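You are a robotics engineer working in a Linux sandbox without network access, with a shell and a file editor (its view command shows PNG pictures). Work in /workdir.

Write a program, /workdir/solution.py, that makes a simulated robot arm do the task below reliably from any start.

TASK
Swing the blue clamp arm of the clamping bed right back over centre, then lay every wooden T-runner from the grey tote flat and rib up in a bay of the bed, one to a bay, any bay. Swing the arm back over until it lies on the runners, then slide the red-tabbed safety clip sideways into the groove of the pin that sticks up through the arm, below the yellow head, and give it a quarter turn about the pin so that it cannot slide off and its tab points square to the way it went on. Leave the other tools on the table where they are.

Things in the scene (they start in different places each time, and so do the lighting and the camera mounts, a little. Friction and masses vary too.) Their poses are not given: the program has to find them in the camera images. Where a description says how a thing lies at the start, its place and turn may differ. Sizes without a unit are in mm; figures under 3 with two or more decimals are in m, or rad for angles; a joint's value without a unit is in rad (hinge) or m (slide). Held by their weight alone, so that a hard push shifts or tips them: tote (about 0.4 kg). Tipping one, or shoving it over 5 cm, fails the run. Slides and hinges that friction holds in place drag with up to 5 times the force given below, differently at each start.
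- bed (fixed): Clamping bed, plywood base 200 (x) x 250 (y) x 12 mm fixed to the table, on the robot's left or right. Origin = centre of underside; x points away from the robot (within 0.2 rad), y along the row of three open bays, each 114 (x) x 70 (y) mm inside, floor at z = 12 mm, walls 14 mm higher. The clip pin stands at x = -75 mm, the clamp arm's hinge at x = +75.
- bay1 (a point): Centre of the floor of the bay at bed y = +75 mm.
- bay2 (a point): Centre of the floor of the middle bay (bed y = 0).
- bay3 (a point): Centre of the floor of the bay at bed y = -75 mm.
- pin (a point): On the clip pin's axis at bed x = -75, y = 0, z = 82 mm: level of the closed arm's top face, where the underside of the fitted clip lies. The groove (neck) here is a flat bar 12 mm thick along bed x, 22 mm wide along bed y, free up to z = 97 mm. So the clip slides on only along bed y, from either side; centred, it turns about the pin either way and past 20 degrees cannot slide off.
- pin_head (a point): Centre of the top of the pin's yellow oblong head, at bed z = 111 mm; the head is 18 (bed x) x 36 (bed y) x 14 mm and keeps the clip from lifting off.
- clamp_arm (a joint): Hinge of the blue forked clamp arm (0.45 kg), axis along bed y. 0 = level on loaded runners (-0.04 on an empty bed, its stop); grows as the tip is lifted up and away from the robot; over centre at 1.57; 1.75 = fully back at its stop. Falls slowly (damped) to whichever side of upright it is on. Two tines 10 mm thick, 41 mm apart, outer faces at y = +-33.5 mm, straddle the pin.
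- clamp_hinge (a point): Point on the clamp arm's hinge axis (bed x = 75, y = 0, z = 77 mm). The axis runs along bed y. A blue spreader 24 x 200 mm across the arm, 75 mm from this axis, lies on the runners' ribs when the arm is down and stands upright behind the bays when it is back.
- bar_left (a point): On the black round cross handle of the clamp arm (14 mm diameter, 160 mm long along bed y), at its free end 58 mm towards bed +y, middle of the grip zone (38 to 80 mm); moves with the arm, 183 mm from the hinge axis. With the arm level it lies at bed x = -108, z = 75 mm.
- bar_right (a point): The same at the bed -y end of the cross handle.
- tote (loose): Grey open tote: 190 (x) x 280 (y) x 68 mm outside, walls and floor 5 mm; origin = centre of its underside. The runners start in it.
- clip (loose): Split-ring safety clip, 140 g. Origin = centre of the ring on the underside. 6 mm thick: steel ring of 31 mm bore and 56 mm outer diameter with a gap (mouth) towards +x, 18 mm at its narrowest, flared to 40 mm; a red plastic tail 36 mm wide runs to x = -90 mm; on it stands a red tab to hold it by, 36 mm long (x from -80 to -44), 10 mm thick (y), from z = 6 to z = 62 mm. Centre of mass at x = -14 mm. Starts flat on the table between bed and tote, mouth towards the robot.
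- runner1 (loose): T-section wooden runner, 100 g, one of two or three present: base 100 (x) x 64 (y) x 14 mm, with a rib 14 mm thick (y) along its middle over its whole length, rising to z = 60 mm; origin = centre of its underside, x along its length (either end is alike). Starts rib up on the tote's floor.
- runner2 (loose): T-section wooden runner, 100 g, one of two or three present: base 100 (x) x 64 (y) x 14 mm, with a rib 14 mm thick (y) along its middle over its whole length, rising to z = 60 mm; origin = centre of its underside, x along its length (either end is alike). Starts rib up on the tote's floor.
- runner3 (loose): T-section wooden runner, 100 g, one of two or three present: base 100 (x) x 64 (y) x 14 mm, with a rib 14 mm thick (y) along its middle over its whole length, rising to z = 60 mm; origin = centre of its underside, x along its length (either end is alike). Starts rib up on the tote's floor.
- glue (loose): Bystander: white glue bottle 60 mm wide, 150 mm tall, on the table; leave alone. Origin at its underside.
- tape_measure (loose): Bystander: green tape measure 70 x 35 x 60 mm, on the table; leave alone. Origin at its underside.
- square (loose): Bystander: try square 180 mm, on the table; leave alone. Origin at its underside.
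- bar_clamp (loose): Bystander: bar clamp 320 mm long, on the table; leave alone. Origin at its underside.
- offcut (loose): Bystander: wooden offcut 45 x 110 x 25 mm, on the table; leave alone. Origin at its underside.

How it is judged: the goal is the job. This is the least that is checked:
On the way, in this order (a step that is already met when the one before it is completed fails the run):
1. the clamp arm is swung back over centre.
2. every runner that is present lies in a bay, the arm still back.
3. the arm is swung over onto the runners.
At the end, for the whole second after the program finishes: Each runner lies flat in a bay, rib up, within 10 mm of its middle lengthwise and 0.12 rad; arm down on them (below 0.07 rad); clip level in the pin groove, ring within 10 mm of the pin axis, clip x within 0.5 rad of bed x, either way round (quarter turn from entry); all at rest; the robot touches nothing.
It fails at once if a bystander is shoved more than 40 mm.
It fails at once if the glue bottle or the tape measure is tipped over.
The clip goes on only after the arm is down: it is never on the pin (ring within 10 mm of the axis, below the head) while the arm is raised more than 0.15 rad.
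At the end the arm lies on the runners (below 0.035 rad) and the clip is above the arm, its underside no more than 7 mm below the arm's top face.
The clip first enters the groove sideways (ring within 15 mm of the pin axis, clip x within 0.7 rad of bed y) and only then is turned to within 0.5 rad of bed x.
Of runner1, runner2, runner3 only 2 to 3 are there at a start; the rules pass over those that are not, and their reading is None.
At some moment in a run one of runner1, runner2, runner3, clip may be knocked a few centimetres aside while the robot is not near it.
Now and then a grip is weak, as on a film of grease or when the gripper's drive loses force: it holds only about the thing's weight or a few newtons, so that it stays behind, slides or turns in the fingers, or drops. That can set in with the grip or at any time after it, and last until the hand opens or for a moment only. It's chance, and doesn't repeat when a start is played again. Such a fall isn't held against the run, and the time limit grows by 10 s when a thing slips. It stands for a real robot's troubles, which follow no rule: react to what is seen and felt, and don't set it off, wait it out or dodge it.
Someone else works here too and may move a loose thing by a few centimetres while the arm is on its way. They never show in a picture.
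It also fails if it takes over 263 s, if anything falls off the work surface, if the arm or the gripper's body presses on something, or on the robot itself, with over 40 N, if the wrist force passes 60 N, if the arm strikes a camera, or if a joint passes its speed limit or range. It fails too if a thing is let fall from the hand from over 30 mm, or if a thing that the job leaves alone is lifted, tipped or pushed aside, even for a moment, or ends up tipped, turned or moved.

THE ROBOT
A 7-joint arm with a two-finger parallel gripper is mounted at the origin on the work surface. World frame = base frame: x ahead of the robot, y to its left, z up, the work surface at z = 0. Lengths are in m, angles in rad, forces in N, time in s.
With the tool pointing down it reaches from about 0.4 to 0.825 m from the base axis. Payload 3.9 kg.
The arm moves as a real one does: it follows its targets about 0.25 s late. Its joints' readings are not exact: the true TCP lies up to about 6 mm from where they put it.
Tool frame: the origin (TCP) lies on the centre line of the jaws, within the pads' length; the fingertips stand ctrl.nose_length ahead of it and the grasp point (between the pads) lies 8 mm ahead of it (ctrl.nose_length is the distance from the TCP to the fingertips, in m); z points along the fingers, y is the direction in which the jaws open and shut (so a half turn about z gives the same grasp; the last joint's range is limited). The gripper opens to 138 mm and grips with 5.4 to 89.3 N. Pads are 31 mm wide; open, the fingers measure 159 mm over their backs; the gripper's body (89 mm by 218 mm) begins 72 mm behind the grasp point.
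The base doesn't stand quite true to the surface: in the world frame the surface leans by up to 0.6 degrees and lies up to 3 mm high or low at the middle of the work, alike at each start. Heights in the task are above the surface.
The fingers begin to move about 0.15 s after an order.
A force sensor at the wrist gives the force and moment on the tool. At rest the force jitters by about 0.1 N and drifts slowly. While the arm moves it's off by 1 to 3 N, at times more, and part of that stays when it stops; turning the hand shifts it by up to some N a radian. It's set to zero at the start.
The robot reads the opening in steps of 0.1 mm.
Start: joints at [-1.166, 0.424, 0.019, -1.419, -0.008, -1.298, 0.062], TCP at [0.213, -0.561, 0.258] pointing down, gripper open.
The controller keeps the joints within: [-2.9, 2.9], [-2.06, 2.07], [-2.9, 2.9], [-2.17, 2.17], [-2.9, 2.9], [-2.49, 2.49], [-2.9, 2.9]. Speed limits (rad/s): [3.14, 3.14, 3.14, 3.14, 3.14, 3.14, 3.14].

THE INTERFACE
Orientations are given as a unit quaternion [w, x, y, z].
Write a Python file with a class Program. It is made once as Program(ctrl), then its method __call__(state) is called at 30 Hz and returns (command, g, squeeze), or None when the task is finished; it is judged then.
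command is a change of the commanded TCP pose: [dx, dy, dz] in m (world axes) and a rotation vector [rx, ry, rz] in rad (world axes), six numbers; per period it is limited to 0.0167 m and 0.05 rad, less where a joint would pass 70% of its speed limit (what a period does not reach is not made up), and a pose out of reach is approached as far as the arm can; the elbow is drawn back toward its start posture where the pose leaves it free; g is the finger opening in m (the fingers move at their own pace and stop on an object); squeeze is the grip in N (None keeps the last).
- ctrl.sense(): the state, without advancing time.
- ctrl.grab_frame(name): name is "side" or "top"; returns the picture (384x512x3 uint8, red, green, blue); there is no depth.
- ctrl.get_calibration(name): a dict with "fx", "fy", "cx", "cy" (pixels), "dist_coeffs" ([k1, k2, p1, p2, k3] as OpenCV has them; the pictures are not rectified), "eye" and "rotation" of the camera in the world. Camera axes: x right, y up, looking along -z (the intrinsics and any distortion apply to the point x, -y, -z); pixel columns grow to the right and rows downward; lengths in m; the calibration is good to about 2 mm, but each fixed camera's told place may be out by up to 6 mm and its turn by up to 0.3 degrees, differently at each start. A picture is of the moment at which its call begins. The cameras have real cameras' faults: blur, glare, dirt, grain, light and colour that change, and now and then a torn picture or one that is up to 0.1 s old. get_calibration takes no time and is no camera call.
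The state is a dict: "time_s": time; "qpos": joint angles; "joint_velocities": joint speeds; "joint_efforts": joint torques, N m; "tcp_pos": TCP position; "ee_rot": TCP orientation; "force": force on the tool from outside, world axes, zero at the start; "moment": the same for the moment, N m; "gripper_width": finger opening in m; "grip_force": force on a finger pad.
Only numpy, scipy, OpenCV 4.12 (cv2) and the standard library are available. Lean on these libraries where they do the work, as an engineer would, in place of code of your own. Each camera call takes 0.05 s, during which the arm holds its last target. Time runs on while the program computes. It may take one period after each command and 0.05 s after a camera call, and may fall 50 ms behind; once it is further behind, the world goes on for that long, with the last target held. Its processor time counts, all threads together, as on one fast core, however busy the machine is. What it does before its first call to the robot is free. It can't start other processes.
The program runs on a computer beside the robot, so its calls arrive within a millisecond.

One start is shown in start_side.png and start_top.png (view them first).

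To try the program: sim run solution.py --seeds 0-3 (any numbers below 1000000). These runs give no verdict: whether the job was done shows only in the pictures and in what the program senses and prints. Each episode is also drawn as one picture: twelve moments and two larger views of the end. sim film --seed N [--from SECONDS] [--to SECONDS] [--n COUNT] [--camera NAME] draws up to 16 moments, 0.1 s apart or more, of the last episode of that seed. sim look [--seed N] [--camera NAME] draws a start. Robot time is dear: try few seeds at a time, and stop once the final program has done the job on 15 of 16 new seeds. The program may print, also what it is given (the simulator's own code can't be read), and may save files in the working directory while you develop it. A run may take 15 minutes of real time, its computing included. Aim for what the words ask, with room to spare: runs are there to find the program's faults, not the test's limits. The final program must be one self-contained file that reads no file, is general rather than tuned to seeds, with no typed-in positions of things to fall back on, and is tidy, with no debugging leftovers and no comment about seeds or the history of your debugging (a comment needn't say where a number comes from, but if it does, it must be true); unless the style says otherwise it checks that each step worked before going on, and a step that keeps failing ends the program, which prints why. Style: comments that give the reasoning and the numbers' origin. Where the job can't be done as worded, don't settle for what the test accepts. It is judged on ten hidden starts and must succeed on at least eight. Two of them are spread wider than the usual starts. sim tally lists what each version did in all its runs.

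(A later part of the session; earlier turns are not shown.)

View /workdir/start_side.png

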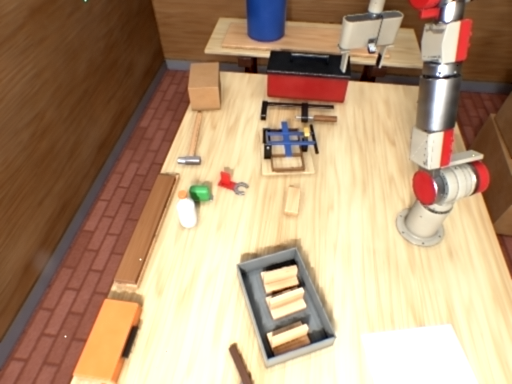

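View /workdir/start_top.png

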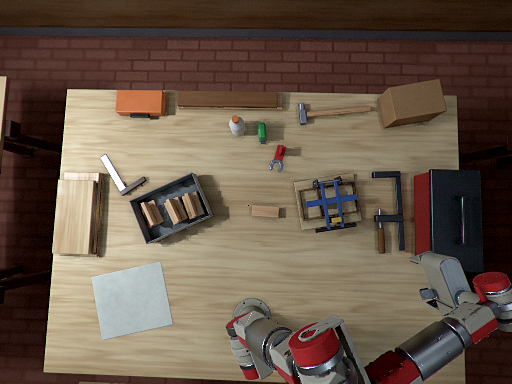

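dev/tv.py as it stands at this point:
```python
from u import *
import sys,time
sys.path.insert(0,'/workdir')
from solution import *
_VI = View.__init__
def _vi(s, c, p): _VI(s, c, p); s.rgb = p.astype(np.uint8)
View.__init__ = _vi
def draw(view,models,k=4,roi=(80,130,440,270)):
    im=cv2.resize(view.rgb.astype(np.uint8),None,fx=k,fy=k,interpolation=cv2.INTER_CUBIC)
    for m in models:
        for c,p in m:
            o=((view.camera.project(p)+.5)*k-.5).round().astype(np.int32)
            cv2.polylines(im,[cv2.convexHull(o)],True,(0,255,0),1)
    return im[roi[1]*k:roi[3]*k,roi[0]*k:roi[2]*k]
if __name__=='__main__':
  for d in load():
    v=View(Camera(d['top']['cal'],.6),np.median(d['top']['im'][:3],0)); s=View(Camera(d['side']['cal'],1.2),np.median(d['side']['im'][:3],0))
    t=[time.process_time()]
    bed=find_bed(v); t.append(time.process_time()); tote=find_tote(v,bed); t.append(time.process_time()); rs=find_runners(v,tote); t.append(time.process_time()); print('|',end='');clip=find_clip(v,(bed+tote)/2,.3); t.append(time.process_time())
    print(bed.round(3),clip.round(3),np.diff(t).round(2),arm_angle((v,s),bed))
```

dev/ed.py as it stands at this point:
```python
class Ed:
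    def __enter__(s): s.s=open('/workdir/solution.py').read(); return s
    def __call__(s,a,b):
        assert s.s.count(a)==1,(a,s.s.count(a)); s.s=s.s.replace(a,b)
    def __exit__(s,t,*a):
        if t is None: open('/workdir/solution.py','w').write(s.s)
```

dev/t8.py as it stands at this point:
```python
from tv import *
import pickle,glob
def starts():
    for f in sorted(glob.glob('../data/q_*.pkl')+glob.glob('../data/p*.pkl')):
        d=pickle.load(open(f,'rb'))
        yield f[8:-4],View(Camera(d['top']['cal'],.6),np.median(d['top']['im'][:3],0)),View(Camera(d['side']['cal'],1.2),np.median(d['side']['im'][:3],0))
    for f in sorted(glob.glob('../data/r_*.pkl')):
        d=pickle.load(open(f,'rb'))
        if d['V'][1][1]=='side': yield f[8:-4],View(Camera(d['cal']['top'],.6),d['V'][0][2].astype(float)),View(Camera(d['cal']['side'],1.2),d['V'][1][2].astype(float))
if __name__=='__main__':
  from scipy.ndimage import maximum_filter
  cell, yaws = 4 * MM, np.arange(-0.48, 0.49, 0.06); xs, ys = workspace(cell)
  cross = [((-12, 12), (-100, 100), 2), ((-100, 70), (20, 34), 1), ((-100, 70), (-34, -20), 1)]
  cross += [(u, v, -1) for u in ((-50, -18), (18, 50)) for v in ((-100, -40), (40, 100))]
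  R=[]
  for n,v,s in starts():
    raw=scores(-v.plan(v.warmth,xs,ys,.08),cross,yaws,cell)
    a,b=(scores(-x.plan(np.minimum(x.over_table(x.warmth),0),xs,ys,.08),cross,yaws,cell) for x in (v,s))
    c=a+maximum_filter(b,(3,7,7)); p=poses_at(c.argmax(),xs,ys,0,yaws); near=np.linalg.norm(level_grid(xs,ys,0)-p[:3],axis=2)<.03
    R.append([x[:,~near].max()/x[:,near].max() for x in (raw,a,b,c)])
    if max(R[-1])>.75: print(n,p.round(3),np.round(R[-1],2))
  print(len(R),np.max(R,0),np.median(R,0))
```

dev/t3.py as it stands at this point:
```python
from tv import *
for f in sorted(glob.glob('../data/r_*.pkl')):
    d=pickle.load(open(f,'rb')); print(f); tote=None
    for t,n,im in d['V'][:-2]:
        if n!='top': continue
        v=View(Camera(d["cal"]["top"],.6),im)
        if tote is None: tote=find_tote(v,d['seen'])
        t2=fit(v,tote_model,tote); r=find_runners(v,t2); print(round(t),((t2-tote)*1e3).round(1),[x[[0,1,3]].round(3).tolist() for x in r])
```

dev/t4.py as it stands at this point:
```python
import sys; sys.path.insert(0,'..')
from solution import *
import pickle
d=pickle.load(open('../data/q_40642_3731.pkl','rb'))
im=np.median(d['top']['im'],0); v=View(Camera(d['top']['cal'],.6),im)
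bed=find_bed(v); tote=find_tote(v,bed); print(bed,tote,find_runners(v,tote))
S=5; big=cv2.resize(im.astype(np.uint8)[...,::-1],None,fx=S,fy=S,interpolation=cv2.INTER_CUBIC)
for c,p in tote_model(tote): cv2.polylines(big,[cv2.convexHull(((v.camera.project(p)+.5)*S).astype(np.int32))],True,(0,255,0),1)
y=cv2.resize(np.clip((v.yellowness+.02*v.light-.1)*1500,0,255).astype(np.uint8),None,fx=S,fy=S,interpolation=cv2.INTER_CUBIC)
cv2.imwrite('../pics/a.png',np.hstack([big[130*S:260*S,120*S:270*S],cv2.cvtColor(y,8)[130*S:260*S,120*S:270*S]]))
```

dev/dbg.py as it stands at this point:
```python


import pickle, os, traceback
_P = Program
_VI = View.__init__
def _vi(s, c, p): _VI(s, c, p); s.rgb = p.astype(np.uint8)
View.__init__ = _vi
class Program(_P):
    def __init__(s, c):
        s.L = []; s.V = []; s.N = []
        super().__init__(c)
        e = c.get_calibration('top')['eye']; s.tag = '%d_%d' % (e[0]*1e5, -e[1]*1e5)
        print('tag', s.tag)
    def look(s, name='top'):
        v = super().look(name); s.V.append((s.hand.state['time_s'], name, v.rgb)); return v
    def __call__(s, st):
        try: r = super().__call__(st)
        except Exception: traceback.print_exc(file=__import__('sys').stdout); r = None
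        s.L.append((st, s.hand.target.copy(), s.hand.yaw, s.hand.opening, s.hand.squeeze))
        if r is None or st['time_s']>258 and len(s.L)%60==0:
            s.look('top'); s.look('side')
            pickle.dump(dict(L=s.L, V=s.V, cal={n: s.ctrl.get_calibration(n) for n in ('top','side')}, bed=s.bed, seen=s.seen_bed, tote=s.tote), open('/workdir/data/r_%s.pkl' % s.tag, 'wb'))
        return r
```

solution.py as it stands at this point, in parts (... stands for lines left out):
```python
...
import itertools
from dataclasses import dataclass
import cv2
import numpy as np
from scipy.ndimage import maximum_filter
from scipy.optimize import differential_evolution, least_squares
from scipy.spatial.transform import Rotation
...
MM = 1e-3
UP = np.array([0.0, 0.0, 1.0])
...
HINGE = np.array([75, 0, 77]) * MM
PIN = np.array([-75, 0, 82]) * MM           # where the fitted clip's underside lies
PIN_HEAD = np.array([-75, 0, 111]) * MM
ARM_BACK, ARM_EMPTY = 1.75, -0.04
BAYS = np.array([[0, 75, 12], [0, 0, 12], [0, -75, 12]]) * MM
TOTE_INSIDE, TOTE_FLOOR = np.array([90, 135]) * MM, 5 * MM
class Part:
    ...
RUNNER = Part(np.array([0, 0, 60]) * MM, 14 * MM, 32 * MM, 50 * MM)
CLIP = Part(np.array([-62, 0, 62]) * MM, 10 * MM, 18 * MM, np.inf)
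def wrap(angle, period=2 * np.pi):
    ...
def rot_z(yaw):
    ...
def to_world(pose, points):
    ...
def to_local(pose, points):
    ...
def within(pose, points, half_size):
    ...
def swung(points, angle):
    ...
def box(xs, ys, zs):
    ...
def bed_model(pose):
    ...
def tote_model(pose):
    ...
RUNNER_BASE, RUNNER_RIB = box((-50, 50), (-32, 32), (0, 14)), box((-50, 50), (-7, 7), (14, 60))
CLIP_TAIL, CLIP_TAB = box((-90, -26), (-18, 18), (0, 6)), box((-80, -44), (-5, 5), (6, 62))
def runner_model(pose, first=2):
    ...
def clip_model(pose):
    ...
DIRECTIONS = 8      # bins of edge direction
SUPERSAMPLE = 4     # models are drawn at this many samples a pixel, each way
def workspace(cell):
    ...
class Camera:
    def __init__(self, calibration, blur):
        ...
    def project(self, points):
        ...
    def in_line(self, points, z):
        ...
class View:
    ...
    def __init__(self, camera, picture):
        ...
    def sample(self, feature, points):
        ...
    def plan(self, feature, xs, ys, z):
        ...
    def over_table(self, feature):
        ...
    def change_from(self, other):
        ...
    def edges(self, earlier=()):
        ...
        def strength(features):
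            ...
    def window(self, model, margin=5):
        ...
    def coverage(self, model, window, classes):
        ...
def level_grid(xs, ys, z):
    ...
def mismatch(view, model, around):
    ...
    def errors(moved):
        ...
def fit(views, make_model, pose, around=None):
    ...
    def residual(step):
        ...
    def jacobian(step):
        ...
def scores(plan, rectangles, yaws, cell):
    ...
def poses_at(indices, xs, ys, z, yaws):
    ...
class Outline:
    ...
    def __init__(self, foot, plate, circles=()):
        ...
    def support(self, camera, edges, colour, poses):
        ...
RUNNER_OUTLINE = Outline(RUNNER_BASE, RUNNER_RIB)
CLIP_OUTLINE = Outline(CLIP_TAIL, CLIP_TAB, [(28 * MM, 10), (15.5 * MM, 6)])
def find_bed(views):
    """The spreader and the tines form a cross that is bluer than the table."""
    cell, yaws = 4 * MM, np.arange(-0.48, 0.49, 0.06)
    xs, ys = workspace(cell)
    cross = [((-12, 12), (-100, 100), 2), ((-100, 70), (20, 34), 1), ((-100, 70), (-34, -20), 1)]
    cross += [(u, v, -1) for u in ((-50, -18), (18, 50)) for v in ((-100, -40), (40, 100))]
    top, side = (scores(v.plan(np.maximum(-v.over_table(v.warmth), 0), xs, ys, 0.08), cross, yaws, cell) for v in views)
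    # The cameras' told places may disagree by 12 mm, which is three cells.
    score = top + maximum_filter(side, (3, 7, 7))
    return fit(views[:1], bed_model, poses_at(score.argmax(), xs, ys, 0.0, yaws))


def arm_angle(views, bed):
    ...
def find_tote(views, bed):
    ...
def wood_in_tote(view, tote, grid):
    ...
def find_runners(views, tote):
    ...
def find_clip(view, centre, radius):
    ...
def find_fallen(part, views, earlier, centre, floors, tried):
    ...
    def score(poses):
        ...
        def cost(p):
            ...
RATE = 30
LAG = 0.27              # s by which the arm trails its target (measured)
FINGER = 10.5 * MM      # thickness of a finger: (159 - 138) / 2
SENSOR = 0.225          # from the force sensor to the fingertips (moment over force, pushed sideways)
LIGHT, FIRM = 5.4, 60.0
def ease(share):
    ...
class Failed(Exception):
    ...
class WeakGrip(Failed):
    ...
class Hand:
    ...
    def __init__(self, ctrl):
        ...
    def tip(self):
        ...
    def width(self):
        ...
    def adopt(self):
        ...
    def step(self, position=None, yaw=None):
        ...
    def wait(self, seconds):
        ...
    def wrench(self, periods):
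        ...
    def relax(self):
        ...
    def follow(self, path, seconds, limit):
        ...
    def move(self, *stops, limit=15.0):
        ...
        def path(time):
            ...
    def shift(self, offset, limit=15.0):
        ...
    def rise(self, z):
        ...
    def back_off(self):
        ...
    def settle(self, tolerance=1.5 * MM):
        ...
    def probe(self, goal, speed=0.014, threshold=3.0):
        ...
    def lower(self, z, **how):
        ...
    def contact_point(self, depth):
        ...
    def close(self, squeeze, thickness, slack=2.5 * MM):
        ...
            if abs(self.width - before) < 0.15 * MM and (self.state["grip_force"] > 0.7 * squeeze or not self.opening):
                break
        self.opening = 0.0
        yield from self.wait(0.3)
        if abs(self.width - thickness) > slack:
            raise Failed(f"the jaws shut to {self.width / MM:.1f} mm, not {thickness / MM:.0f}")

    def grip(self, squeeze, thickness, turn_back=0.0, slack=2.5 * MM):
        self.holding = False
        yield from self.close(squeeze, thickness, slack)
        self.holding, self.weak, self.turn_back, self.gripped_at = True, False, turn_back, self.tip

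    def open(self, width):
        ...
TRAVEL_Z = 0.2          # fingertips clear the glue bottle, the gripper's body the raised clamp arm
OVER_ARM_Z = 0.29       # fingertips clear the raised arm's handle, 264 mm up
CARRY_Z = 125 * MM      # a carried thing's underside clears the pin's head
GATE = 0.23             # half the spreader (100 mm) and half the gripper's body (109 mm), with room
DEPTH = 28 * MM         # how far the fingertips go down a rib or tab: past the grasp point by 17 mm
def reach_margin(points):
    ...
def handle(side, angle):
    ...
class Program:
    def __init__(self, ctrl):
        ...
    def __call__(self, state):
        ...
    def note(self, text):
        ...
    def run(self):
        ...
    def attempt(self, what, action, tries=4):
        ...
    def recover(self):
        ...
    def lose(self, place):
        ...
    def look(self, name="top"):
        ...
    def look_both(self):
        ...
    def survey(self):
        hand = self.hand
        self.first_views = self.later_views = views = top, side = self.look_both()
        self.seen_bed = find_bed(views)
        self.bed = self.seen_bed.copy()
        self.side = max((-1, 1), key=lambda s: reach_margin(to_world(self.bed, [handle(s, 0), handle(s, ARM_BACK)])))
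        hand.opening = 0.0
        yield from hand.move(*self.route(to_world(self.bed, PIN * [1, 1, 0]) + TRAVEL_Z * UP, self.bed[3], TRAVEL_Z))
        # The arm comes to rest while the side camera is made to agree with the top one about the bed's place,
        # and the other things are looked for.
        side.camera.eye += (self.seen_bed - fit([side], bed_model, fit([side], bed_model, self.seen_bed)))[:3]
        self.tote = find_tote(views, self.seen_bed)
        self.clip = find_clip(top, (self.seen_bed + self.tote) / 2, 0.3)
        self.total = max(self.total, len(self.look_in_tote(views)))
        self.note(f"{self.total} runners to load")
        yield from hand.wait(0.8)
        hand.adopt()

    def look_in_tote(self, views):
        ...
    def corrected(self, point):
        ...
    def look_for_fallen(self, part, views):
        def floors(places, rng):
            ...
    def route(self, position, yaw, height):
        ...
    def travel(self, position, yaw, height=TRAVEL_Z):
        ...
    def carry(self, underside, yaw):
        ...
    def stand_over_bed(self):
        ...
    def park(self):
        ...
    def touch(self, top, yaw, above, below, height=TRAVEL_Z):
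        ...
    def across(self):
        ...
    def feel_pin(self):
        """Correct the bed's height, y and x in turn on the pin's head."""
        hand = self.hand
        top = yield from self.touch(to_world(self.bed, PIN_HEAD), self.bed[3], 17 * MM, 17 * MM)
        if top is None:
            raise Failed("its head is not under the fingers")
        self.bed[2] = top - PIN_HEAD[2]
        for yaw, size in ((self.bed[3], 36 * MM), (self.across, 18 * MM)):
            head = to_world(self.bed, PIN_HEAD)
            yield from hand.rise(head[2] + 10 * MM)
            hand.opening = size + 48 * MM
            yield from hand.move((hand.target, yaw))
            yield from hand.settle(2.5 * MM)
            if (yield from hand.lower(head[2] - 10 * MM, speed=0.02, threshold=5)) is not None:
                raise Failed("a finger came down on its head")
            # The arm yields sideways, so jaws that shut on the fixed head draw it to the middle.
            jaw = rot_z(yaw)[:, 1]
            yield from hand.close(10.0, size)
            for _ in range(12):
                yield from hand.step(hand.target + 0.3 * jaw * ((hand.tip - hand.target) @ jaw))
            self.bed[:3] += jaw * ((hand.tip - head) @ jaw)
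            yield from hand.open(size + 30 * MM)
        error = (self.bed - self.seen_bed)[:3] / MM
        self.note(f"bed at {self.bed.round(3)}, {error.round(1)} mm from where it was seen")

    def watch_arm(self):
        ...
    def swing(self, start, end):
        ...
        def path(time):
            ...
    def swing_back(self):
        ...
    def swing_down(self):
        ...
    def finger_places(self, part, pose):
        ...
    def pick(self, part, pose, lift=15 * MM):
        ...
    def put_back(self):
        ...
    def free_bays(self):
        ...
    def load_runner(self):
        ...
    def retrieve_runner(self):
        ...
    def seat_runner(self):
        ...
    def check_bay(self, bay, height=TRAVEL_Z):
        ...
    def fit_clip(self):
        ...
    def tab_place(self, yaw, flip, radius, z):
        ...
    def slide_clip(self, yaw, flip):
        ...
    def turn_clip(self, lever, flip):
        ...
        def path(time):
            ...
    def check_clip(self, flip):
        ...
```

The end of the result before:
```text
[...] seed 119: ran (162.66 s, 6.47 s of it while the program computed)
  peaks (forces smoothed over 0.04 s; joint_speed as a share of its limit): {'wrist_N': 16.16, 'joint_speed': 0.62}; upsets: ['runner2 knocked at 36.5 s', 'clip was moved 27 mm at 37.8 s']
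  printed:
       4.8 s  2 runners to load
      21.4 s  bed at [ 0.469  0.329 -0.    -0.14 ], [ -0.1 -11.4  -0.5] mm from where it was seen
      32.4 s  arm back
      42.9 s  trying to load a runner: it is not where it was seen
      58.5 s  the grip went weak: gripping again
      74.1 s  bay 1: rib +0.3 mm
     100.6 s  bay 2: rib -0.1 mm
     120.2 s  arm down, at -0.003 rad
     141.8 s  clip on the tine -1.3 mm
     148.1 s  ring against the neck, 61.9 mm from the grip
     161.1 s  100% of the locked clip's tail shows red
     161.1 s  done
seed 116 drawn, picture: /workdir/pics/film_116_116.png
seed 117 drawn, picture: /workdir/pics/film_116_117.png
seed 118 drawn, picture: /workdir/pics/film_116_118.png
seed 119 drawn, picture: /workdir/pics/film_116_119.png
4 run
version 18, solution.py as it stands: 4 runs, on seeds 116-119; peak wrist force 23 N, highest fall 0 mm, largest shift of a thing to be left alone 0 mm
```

```bash
cd /workdir; sim run solution.py --seeds 120-123 2>&1 | tail -100; sim tally | tail -1
```

```text
seed 120: ran (173.86 s, 5.42 s of it while the program computed)
  peaks (forces smoothed over 0.04 s; joint_speed as a share of its limit): {'wrist_N': 21.35, 'joint_speed': 0.6}
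  printed:
       4.9 s  2 runners to load
      21.9 s  bed at [ 0.461  0.334 -0.001  0.062], [-2.   3.1 -0.6] mm from where it was seen
      32.8 s  arm back
      60.5 s  bay 1: rib +0.4 mm
      86.6 s  bay 2: rib +0.1 mm
     106.1 s  arm down, at -0.003 rad
     125.4 s  trying to fit the clip: the grip went weak
     153.9 s  clip on the tine -1.7 mm
     160.0 s  ring against the neck, 64.7 mm from the grip
     172.3 s  100% of the locked clip's tail shows red
     172.3 s  done
seed 121: ran (148.49 s, 5.11 s of it while the program computed)
  peaks (forces smoothed over 0.04 s; joint_speed as a share of its limit): {'wrist_N': 18.95, 'joint_speed': 0.54}; upsets: ['clip was moved 15 mm at 38.6 s', 'runner2 knocked at 62.0 s']
  printed:
       5.2 s  2 runners to load
      22.0 s  bed at [ 0.567  0.282 -0.001  0.031], [ 1.8 -0.9 -0.9] mm from where it was seen
      32.9 s  arm back
      60.8 s  bay 1: rib +0.4 mm
      88.2 s  bay 2: rib -0.1 mm
     107.9 s  arm down, at -0.005 rad
     127.7 s  clip on the tine -1.6 mm
     134.3 s  ring against the neck, 62.7 mm from the grip
     146.9 s  100% of the locked clip's tail shows red
     146.9 s  done
seed 122: ran (168.89 s, 5.38 s of it while the program computed)
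  peaks (forces smoothed over 0.04 s; joint_speed as a share of its limit): {'wrist_N': 17.27, 'joint_speed': 0.46}; upsets: ['clip knocked at 35.3 s', 'clip was moved 25 mm at 48.8 s']
  printed:
       4.9 s  3 runners to load
      22.1 s  bed at [ 0.562  0.277 -0.001 -0.117], [ 3.3 -0.9 -0.9] mm from where it was seen
      33.0 s  arm back
      59.6 s  bay 1: rib +0.3 mm
      86.2 s  bay 2: rib -0.1 mm
     111.5 s  bay 3: rib -0.6 mm
     128.9 s  arm down, at -0.005 rad
     148.4 s  clip on the tine -1.6 mm
     154.7 s  ring against the neck, 65.0 mm from the grip
     167.3 s  100% of the locked clip's tail shows red
     167.3 s  done
seed 123: ran (147.46 s, 6.38 s of it while the program computed)
  peaks (forces smoothed over 0.04 s; joint_speed as a share of its limit): {'wrist_N': 20.85, 'joint_speed': 0.46}; upsets: ['clip was moved 18 mm at 36.7 s', 'clip knocked at 52.1 s']
  printed:
       3.0 s  2 runners to load
      20.8 s  bed at [ 0.541 -0.272 -0.005 -0.124], [-9.  -3.4 -5.4] mm from where it was seen
      31.8 s  arm back
      46.0 s  the grip went weak: gripping again
      62.9 s  bay 3: rib -1.0 mm
      88.4 s  bay 2: rib -0.2 mm
     108.4 s  arm down, at -0.008 rad
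     129.3 s  clip on the tine -0.9 mm
     135.7 s  ring against the neck, 62.6 mm from the grip
     145.9 s  100% of the locked clip's tail shows red
     145.9 s  done
seed 120 drawn, picture: /workdir/pics/film_120_120.png
seed 121 drawn, picture: /workdir/pics/film_120_121.png
seed 122 drawn, picture: /workdir/pics/film_120_122.png
seed 123 drawn, picture: /workdir/pics/film_120_123.png
4 run
version 18, solution.py as it stands: 8 runs, on seeds 116-123; peak wrist force 23 N, highest fall 0 mm, largest shift of a thing to be left alone 8 mm
```

```bash
cd /workdir && cat > dev/ov.sh <<'E'
cd /workdir; F=""; for s in "$@"; do F="$F $(sim film --seed $s --n 2 --camera top | tail -1 | cut -d' ' -f2)"; done
python - $F <<'P'
import cv2,numpy as np,sys
o=[]
for f in sys.argv[1:]:
    im=cv2.imread(f); a,b=[cv2.cvtColor(x,cv2.COLOR_BGR2GRAY).astype(float) for x in (im[:,:600],im[:,600:])]
    b*=np.median(a[150:300,100:450])/np.median(b[150:300,100:450])
    o.append(cv2.resize(np.dstack([a,a,b]).clip(0,255).astype(np.uint8)[130:310,90:490],None,fx=2,fy=2,interpolation=cv2.INTER_CUBIC))
cv2.imwrite('pics/a.png',np.vstack([np.hstack(o[i:i+2]) for i in range(0,len(o),2)]))
P
E
bash dev/ov.sh 120 121 122 123
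```

View /workdir/pics/a.png

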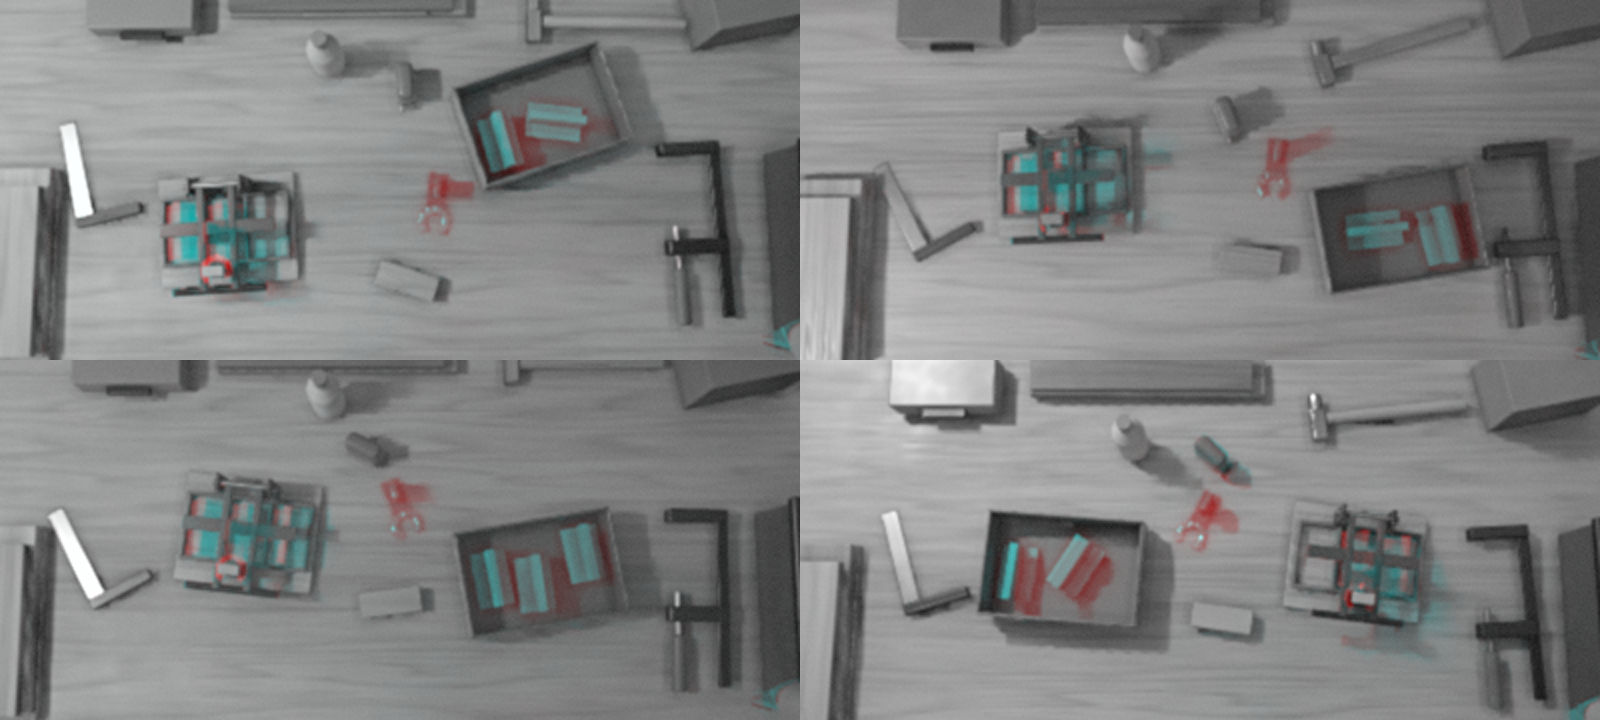

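```bash
cd /workdir && F=""; for r in "35 39" "51 55" "55 109" "109 147"; do set -- $r; F="$F $(sim film --seed 123 --from $1 --to $2 --n 2 --camera top | tail -1 | cut -d' ' -f2)"; done; python - $F <<'P'
import cv2,numpy as np,sys
o=[]
for f in sys.argv[1:]:
    im=cv2.imread(f); a,b=[cv2.cvtColor(x,cv2.COLOR_BGR2GRAY).astype(float) for x in (im[:,:600],im[:,600:])]
    o.append(cv2.resize(np.dstack([a,a,b]).clip(0,255).astype(np.uint8)[155:240,260:335],None,fx=5,fy=5,interpolation=cv2.INTER_CUBIC))
cv2.imwrite('pics/a.png',np.hstack(o))
P
```

View /workdir/pics/a.png

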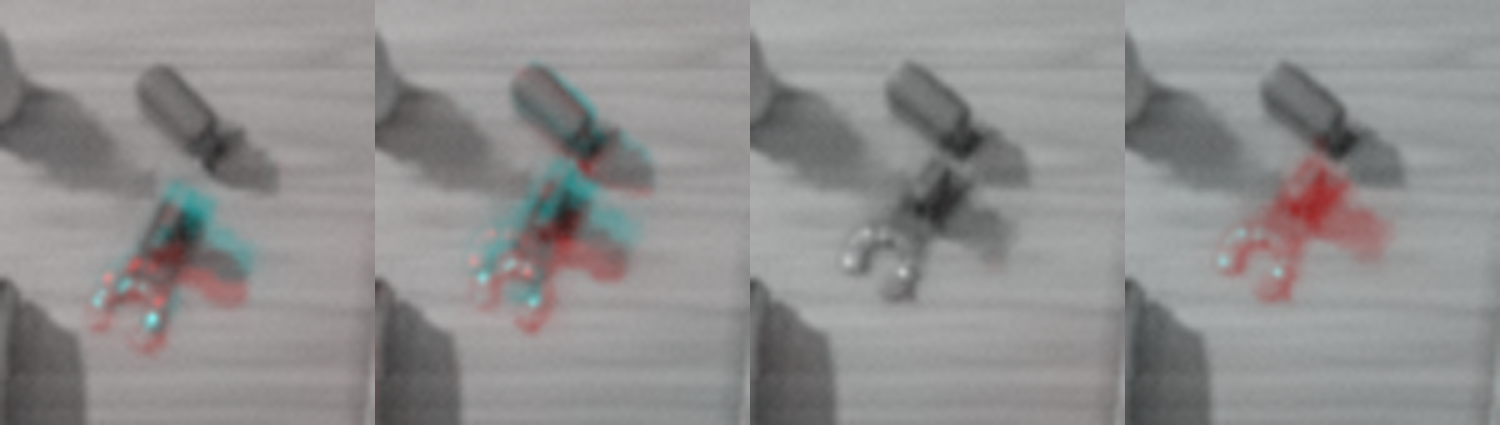

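```bash
cd /workdir; sim run solution.py --seeds 124-127 2>&1 | tail -100; sim tally | tail -1
```

```text
seed 124: ran (69.69 s, 2.99 s of it while the program computed)
  peaks (forces smoothed over 0.04 s; joint_speed as a share of its limit): {'wrist_N': 26.32, 'joint_speed': 0.39}; upsets: ['clip knocked at 24.0 s']
  printed:
       3.2 s  2 runners to load
      19.8 s  trying to locate the pin: the jaws shut to 20.6 mm, not 18
      35.6 s  trying to locate the pin: the jaws shut to 20.6 mm, not 18
      51.4 s  trying to locate the pin: the jaws shut to 20.6 mm, not 18
      67.2 s  trying to locate the pin: the jaws shut to 20.6 mm, not 18
      68.4 s  STOPPED: could not locate the pin in 4 tries
seed 125: ran (150.21 s, 5.16 s of it while the program computed)
  peaks (forces smoothed over 0.04 s; joint_speed as a share of its limit): {'wrist_N': 19.18, 'joint_speed': 0.51}; upsets: ['clip was moved 32 mm at 37.2 s']
  printed:
       4.6 s  2 runners to load
      21.6 s  bed at [ 0.5    0.242 -0.001 -0.125], [ 1.5 -2.2 -1. ] mm from where it was seen
      32.5 s  arm back
      59.9 s  bay 1: rib +0.3 mm
      86.2 s  bay 2: rib -0.1 mm
     105.8 s  arm down, at -0.002 rad
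     118.7 s  the grip went weak: gripping again
     129.5 s  clip on the tine -2.0 mm
     135.6 s  ring against the neck, 65.3 mm from the grip
     148.6 s  100% of the locked clip's tail shows red
     148.6 s  done
seed 126: ran (179.39 s, 6.84 s of it while the program computed)
  peaks (forces smoothed over 0.04 s; joint_speed as a share of its limit): {'wrist_N': 21.4, 'joint_speed': 0.45}; upsets: ['runner1 knocked at 22.1 s', 'clip was moved 18 mm at 38.0 s']
  printed:
       4.6 s  3 runners to load
      21.6 s  bed at [ 0.516  0.317 -0.001  0.193], [-2.6 -3.8 -0.7] mm from where it was seen
      32.6 s  arm back
      60.0 s  bay 1: rib +0.4 mm
      88.4 s  bay 2: rib -0.1 mm
     113.3 s  bay 3: rib -0.5 mm
     130.8 s  arm down, at -0.003 rad
     143.6 s  the grip went weak: gripping again
     147.3 s  the grip went weak: gripping again
     158.8 s  clip on the tine -1.7 mm
     165.2 s  ring against the neck, 63.9 mm from the grip
     177.8 s  100% of the locked clip's tail shows red
     177.8 s  done
seed 127: ran (170.79 s, 5.74 s of it while the program computed)
  peaks (forces smoothed over 0.04 s; joint_speed as a share of its limit): {'wrist_N': 16.86, 'joint_speed': 0.42}; upsets: ['clip knocked at 27.8 s']
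  printed:
       4.4 s  3 runners to load
      21.7 s  bed at [ 0.506  0.268 -0.001  0.166], [-4. -7. -1.] mm from where it was seen
      32.7 s  arm back
      60.9 s  bay 1: rib +0.4 mm
      87.4 s  bay 2: rib +0.0 mm
     112.0 s  bay 3: rib -0.5 mm
     129.5 s  arm down, at -0.003 rad
     149.6 s  clip on the tine -1.4 mm
     156.1 s  ring against the neck, 62.4 mm from the grip
     169.2 s  100% of the locked clip's tail shows red
     169.2 s  done
seed 124 drawn, picture: /workdir/pics/film_124_124.png
seed 125 drawn, picture: /workdir/pics/film_124_125.png
seed 126 drawn, picture: /workdir/pics/film_124_126.png
seed 127 drawn, picture: /workdir/pics/film_124_127.png
4 run
version 18, solution.py as it stands: 12 runs, on seeds 116-127; peak wrist force 26 N, highest fall 0 mm, largest shift of a thing to be left alone 8 mm
```

```bash
cd /workdir/dev && (cat ../solution.py; sed "s/        s.L.append((st/        if st['time_s']>21: r=None\n        s.L.append((st/" dbg.py) > run.py && cd .. && sim run dev/run.py --seeds 124 | head -8; cd dev; cat > t12.py <<'E'
from tv import *
import pickle,glob,os
np.set_printoptions(precision=3,suppress=True,linewidth=200)
f=max(glob.glob('../data/r_*.pkl'),key=os.path.getmtime); d=pickle.load(open(f,'rb')); V=d['V']
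v,s=View(Camera(d['cal']['top'],.6),V[0][2].astype(float)),View(Camera(d['cal']['side'],1.2),V[1][2].astype(float))
b=find_bed((v,s)); print(b,d['seen'],d['bed'],fit([v],bed_model,b),fit([s],bed_model,fit([s],bed_model,b)))
o=[]
for x in (v,s):
    u,w=x.camera.project(b[:3]+.05*UP).astype(int); o+=[draw(x,m,4,(u-50,w-50,u+50,w+50)) for m in ([],[bed_model(b)[6:]])]
cv2.imwrite('../pics/a.png',np.hstack(o)[...,::-1])
for l in d['L'][::6]:
    if l[0]['time_s']>10: print(round(l[0]['time_s'],1),l[0]['tcp_pos'],l[1],round(l[2],3),round(Rotation.from_quat(l[0]['ee_rot'],scalar_first=True).as_euler('ZYX')[0],3),l[0]['gripper_width'],round(l[0]['grip_force'],1),l[0]['force'].round(1))
E
python t12.py
```

View /workdir/pics/a.png

```text
seed 124: ran (22.62 s, 2.12 s of it while the program computed)
  peaks (forces smoothed over 0.04 s; joint_speed as a share of its limit): {'wrist_N': 26.32, 'joint_speed': 0.38}
  printed:
    tag 43075_4874
       2.9 s  2 runners to load
      18.9 s  trying to locate the pin: the jaws shut to 20.7 mm, not 18
seed 124 drawn, picture: /workdir/pics/film_125_124.png
1 run
[ 0.63  -0.167  0.     0.093] [ 0.63  -0.167  0.     0.093] [ 0.63  -0.166 -0.005  0.093] [ 0.63  -0.167  0.     0.093] [ 0.611 -0.16   0.     0.096]
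10.0 [ 0.556 -0.174  0.135] [ 0.556 -0.174  0.116] 0.093 0.093 0.029952 0.0 [ 0.2  0.5 -0.2]
10.2 [ 0.556 -0.174  0.135] [ 0.556 -0.174  0.112] 0.093 0.093 0.079209 0.0 [ 0.1  0.4 -0.1]
10.4 [ 0.556 -0.174  0.135] [ 0.556 -0.174  0.108] 0.093 0.093 0.083889 0.0 [-0.1  0.6 -0.2]
10.6 [ 0.559 -0.175  0.134] [ 0.556 -0.174  0.104] 0.093 0.093 0.084006 0.0 [-0.7  1.2 -0.3]
10.8 [ 0.558 -0.174  0.127] [ 0.556 -0.174  0.1  ] 0.093 0.093 0.084006 0.0 [ 0.1  0.9 -0.2]
11.0 [ 0.556 -0.174  0.121] [ 0.556 -0.174  0.096] 0.093 0.093 0.084006 0.0 [0.1 0.8 0.1]
11.2 [ 0.556 -0.174  0.117] [ 0.556 -0.174  0.096] 0.093 0.093 0.084006 0.0 [ 0.1  0.5 -0.2]
11.4 [ 0.556 -0.174  0.116] [ 0.556 -0.174  0.096] 0.093 0.093 0.084006 0.0 [-0.1  0.6 -0.1]
11.6 [ 0.556 -0.174  0.115] [ 0.556 -0.174  0.096] 0.093 0.093 0.079326 0.0 [0.1 0.5 0.1]
11.8 [ 0.556 -0.174  0.115] [ 0.556 -0.174  0.096] 0.093 0.093 0.063882 0.0 [0.1 0.5 0.3]
12.0 [ 0.556 -0.174  0.115] [ 0.556 -0.174  0.096] 0.093 0.093 0.047853 0.0 [-0.   0.5  0. ]
12.2 [ 0.556 -0.173  0.115] [ 0.556 -0.174  0.096] 0.093 0.092 0.035919 10.0 [ 0.3 -0.6  0.9]
12.4 [ 0.556 -0.173  0.115] [ 0.556 -0.174  0.096] 0.093 0.092 0.035919 10.0 [0.4 0.7 1. ]
12.6 [ 0.556 -0.173  0.115] [ 0.556 -0.173  0.096] 0.093 0.092 0.035919 10.0 [0.4 0.9 1.7]
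12.8 [ 0.556 -0.173  0.115] [ 0.556 -0.173  0.096] 0.093 0.092 0.035919 10.0 [0.5 0.9 2.2]
13.0 [ 0.556 -0.173  0.115] [ 0.556 -0.173  0.096] 0.093 0.092 0.035919 10.0 [0.5 0.9 2.8]
13.2 [ 0.555 -0.174  0.115] [ 0.556 -0.173  0.096] 0.093 0.092 0.061308 0.0 [0.3 0.4 0.3]
13.4 [ 0.555 -0.173  0.114] [ 0.556 -0.173  0.105] 0.093 0.092 0.065988 0.0 [-0.1  0.3  0.1]
13.6 [ 0.554 -0.173  0.117] [ 0.556 -0.173  0.116] 0.093 0.093 0.065988 0.0 [-0.3  0.3 -0.7]
13.8 [ 0.556 -0.174  0.129] [ 0.556 -0.173  0.116] 0.047 0.092 0.065988 0.0 [-0.3  0.8  0.3]
14.0 [ 0.556 -0.174  0.134] [ 0.556 -0.173  0.116] -0.085 0.057 0.065988 0.0 [ 0.6  0.9 -0.2]
14.2 [ 0.556 -0.174  0.136] [ 0.556 -0.173  0.116] -0.287 -0.048 0.065988 0.0 [-0.4 -0.5  0. ]
14.4 [ 0.557 -0.174  0.14 ] [ 0.556 -0.173  0.116] -0.537 -0.222 0.065988 0.0 [-0.1  0.7 -0.1]
14.6 [ 0.556 -0.173  0.14 ] [ 0.556 -0.173  0.116] -0.804 -0.451 0.065988 0.0 [ 0.6 -0.1  1.6]
14.8 [ 0.556 -0.173  0.14 ] [ 0.556 -0.173  0.116] -1.059 -0.709 0.065988 0.0 [ 0.6  0.7 -0. ]
15.0 [ 0.556 -0.173  0.14 ] [ 0.556 -0.173  0.116] -1.271 -0.967 0.065988 0.0 [ 1.   1.3 -0.3]
15.2 [ 0.557 -0.173  0.14 ] [ 0.556 -0.173  0.116] -1.416 -1.192 0.065988 0.0 [ 0.4  1.4 -0.6]
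15.4 [ 0.557 -0.173  0.14 ] [ 0.556 -0.173  0.116] -1.477 -1.358 0.065988 0.0 [-0.3  0.3  0.3]
15.6 [ 0.556 -0.173  0.14 ] [ 0.556 -0.173  0.116] -1.478 -1.447 0.065988 0.0 [0.7 0.3 0.6]
15.8 [ 0.556 -0.174  0.139] [ 0.556 -0.173  0.116] -1.478 -1.475 0.065988 0.0 [-0.1  0.2 -0.1]
16.0 [ 0.558 -0.174  0.138] [ 0.556 -0.173  0.116] -1.478 -1.478 0.065988 0.0 [ 0.1  0.3 -0.3]
16.2 [ 0.557 -0.174  0.135] [ 0.556 -0.173  0.116] -1.478 -1.478 0.065988 0.0 [ 0.4 -0.4  0.1]
16.4 [ 0.556 -0.174  0.132] [ 0.556 -0.173  0.116] -1.478 -1.478 0.065988 0.0 [ 0.3  0.2 -0.2]
16.6 [ 0.556 -0.174  0.134] [ 0.556 -0.173  0.112] -1.478 -1.478 0.065988 0.0 [0.6 0.2 0.8]
16.8 [ 0.556 -0.174  0.132] [ 0.556 -0.173  0.108] -1.478 -1.478 0.065988 0.0 [ 0.4  0.1 -0. ]
17.0 [ 0.556 -0.174  0.129] [ 0.556 -0.173  0.104] -1.478 -1.478 0.065988 0.0 [ 0.8 -0.1 -0. ]
17.2 [ 0.556 -0.174  0.126] [ 0.556 -0.173  0.1  ] -1.478 -1.478 0.065988 0.0 [0.7 0.4 0.6]
17.4 [ 0.557 -0.174  0.123] [ 0.556 -0.173  0.096] -1.478 -1.478 0.065988 0.0 [0.  0.3 0.2]
17.6 [ 0.556 -0.174  0.119] [ 0.556 -0.173  0.096] -1.478 -1.478 0.065988 0.0 [-0.2  0.2 -0.5]
17.8 [ 0.556 -0.174  0.116] [ 0.556 -0.173  0.096] -1.478 -1.478 0.065988 0.0 [ 0.3  0.  -0. ]
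18.0 [ 0.556 -0.174  0.115] [ 0.556 -0.173  0.096] -1.478 -1.478 0.061308 0.0 [0.1 0.4 0.1]
18.2 [ 0.554 -0.174  0.114] [ 0.556 -0.173  0.096] -1.478 -1.472 0.045864 1.7 [-4.9  1.5  2.2]
18.4 [ 0.547 -0.175  0.112] [ 0.556 -0.173  0.096] -1.478 -1.477 0.030069 7.0 [-17.    5.4  12. ]
18.6 [ 0.543 -0.176  0.111] [ 0.556 -0.173  0.096] -1.478 -1.48 0.021411 10.0 [-19.9   6.4  16.1]
18.8 [ 0.543 -0.177  0.111] [ 0.556 -0.173  0.096] -1.478 -1.48 0.021176999999999998 10.0 [-19.6   5.7  16.4]
19.0 [ 0.542 -0.177  0.111] [ 0.542 -0.177  0.092] -1.478 -1.48 0.020007 9.7 [-17.    5.5  17.5]
19.2 [ 0.548 -0.178  0.108] [ 0.542 -0.177  0.092] -1.478 -1.476 0.033462 0.0 [ 2.5 -0.4 -0.6]
19.4 [ 0.542 -0.176  0.109] [ 0.542 -0.177  0.106] -1.478 -1.474 0.036621 0.0 [-0.5  0.1 -0.3]
19.6 [ 0.541 -0.176  0.119] [ 0.542 -0.177  0.142] -1.478 -1.477 0.036738 0.0 [ 0.5  0.6 -0.8]
19.8 [ 0.542 -0.177  0.149] [ 0.542 -0.177  0.18 ] -1.478 -1.477 0.036738 0.0 [ 1.3 -0.8  0.3]
20.0 [ 0.542 -0.177  0.184] [ 0.542 -0.177  0.2  ] -1.478 -1.477 0.036738 0.0 [-0.1  0.7  1.4]
20.2 [ 0.542 -0.177  0.209] [ 0.543 -0.177  0.2  ] -1.447 -1.477 0.036738 0.0 [-0.3  0.4  1.2]
20.4 [ 0.543 -0.177  0.216] [ 0.544 -0.176  0.2  ] -1.331 -1.453 0.003978 0.0 [0.1 0.5 0.3]
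20.6 [ 0.543 -0.177  0.218] [ 0.545 -0.176  0.2  ] -1.141 -1.362 0.000468 0.0 [1.1 1.5 0.2]
20.8 [ 0.546 -0.176  0.219] [ 0.547 -0.176  0.2  ] -0.9 -1.2 0.000468 0.0 [-0.6 -0.1 -0.8]
21.0 [ 0.549 -0.176  0.22 ] [ 0.549 -0.175  0.2  ] -0.635 -0.981 0.000468 0.0 [ 1.5 -0.3 -0.5]
```

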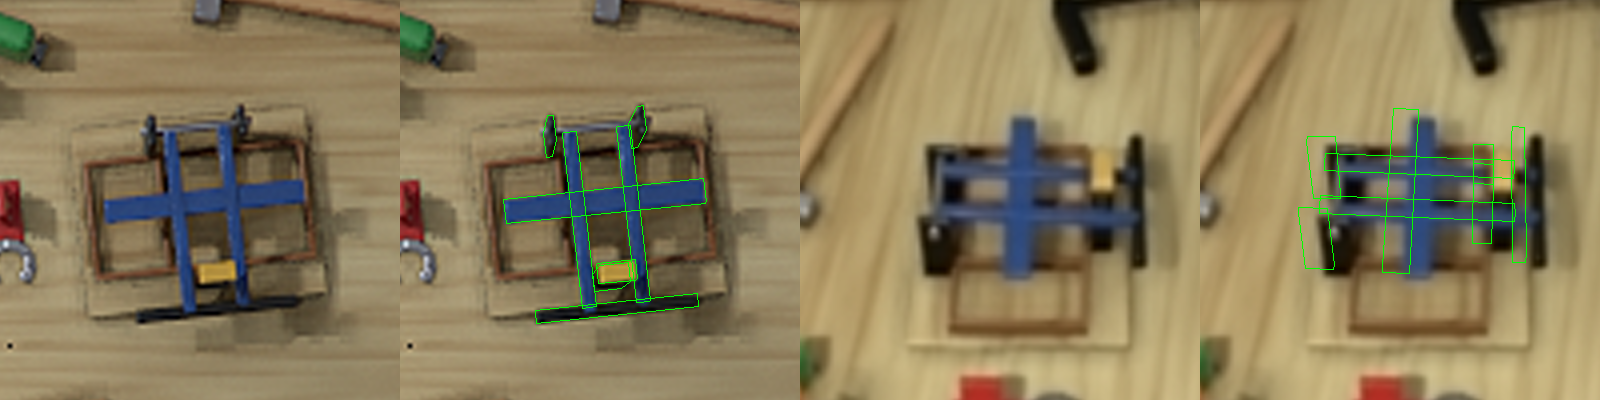

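```bash
cd /workdir/dev && cat > t13.py <<'E'
from tv import *
import pickle,glob,os
np.set_printoptions(precision=1,suppress=True,linewidth=200)
R=[]
for f in glob.glob('../data/r_*.pkl'):
    d=pickle.load(open(f,'rb')); V=d['V']
    if V[1][1]!='side' or '43075' in f: continue
    s=View(Camera(d['cal']['side'],1.2),V[1][2].astype(float)); b=fit([s],bed_model,fit([s],bed_model,d['seen']))
    R.append(np.r_[(d['bed']-d['seen'])[:2],(d['bed']-b)[:2],(d['bed']-(b+d['seen'])/2)[:2]]*1e3)
R=np.array(R); print(len(R),np.sqrt((R**2).mean(0)),abs(R).max(0))
E
python t13.py
```

```text
20 [4.  4.3 4.1 4.1 3.5 3.3] [9.2 8.9 9.  8.8 8.2 8.8]
```

```bash
cd /workdir/dev && python - <<'E'
from ed import Ed
with Ed() as rep:
    rep('''        # The arm comes to rest while the side camera is made to agree with the top one about the bed's place,
        # and the other things are looked for.
        side.camera.eye += (self.seen_bed - fit([side], bed_model, fit([side], bed_model, self.seen_bed)))[:3]
''','''        # The arm comes to rest during the rest of the looking. The cameras are equally good, so the hand will
        # try midway between their two beds; the side one is then made to agree with the top one.
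        difference = (fit([side], bed_model, fit([side], bed_model, self.seen_bed)) - self.seen_bed)[:3]
        self.bed[:3] += difference / 2
        side.camera.eye -= difference
''')
    rep('''    # The cameras' told places may disagree by 12 mm, which is three cells.
    score = top + maximum_filter(side, (3, 7, 7))''','''    # The cameras were seen to disagree by up to 20 mm, which is five cells.
    score = top + maximum_filter(side, (3, 11, 11))''')
    rep('''            # The arm yields sideways, so jaws that shut on the fixed head draw it to the middle.
            jaw = rot_z(yaw)[:, 1]
            yield from hand.close(10.0, size)
            for _ in range(12):
                yield from hand.step(hand.target + 0.3 * jaw * ((hand.tip - hand.target) @ jaw))
''','''            yield from hand.centre_on(size)
            jaw = rot_z(yaw)[:, 1]
''')
    rep('''    def grip(self, squeeze''','''    def centre_on(self, thickness):
        """Shut the jaws lightly on a fixed thing and give way, so that they draw the hand to its middle."""
        jaw = rot_z(self.yaw)[:, 1]
        yield from self.close(10.0, thickness, slack=np.inf)
        held = 0
        for _ in range(3 * RATE):
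            yield from self.step(self.target + 0.3 * jaw * ((self.tip - self.target) @ jaw))
            held += abs(self.width - thickness) < 1.5 * MM
            if held == 12:
                return
        raise Failed(f"the jaws shut to {self.width / MM:.1f} mm, not {thickness / MM:.0f}")

    def grip(self, squeeze''')
E
python - <<'E'
from t8 import *
import v14
n=0
for name,v,s in starts():
    a=find_bed((v,s)); b=v14.find_bed(v); n+=1
    if abs(a-b).max()>.003: print(name,a.round(3),b.round(3))
print(n)
E
(cat ../solution.py; sed "s/        s.L.append((st/        if st['time_s']>34: r=None\n        s.L.append((st/" dbg.py) > run.py
sed "s/self.bed\[:3\] += difference \/ 2/pass/" run.py > run2.py; cd ..; sim run dev/run2.py --seeds 124 | head -8; sim run dev/run.py --seeds 124 | head -8
```

```text
q_39525_2218 [ 0.54   0.189  0.    -0.11 ] [0.862 0.631 0.    0.081]
r_39525_2218 [ 0.54   0.189  0.    -0.11 ] [0.862 0.631 0.    0.081]
82
seed 124: ran (36.35 s, 3.22 s of it while the program computed)
  peaks (forces smoothed over 0.04 s; joint_speed as a share of its limit): {'wrist_N': 26.32, 'joint_speed': 0.44}; upsets: ['clip knocked at 26.4 s']
  printed:
    tag 43075_4874
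       3.0 s  2 runners to load
      20.0 s  bed at [ 0.615 -0.168 -0.005  0.093], [-15.   -1.2  -4.7] mm from where it was seen
      30.9 s  arm back
seed 124 drawn, picture: /workdir/pics/film_126_124.png
seed 124: ran (36.31 s, 3.21 s of it while the program computed)
  peaks (forces smoothed over 0.04 s; joint_speed as a share of its limit): {'wrist_N': 13.4, 'joint_speed': 0.44}; upsets: ['clip knocked at 26.4 s']
  printed:
    tag 43075_4874
       2.9 s  2 runners to load
      20.0 s  bed at [ 0.615 -0.168 -0.005  0.093], [-15.1  -1.   -4.6] mm from where it was seen
      31.0 s  arm back
seed 124 drawn, picture: /workdir/pics/film_127_124.png
```

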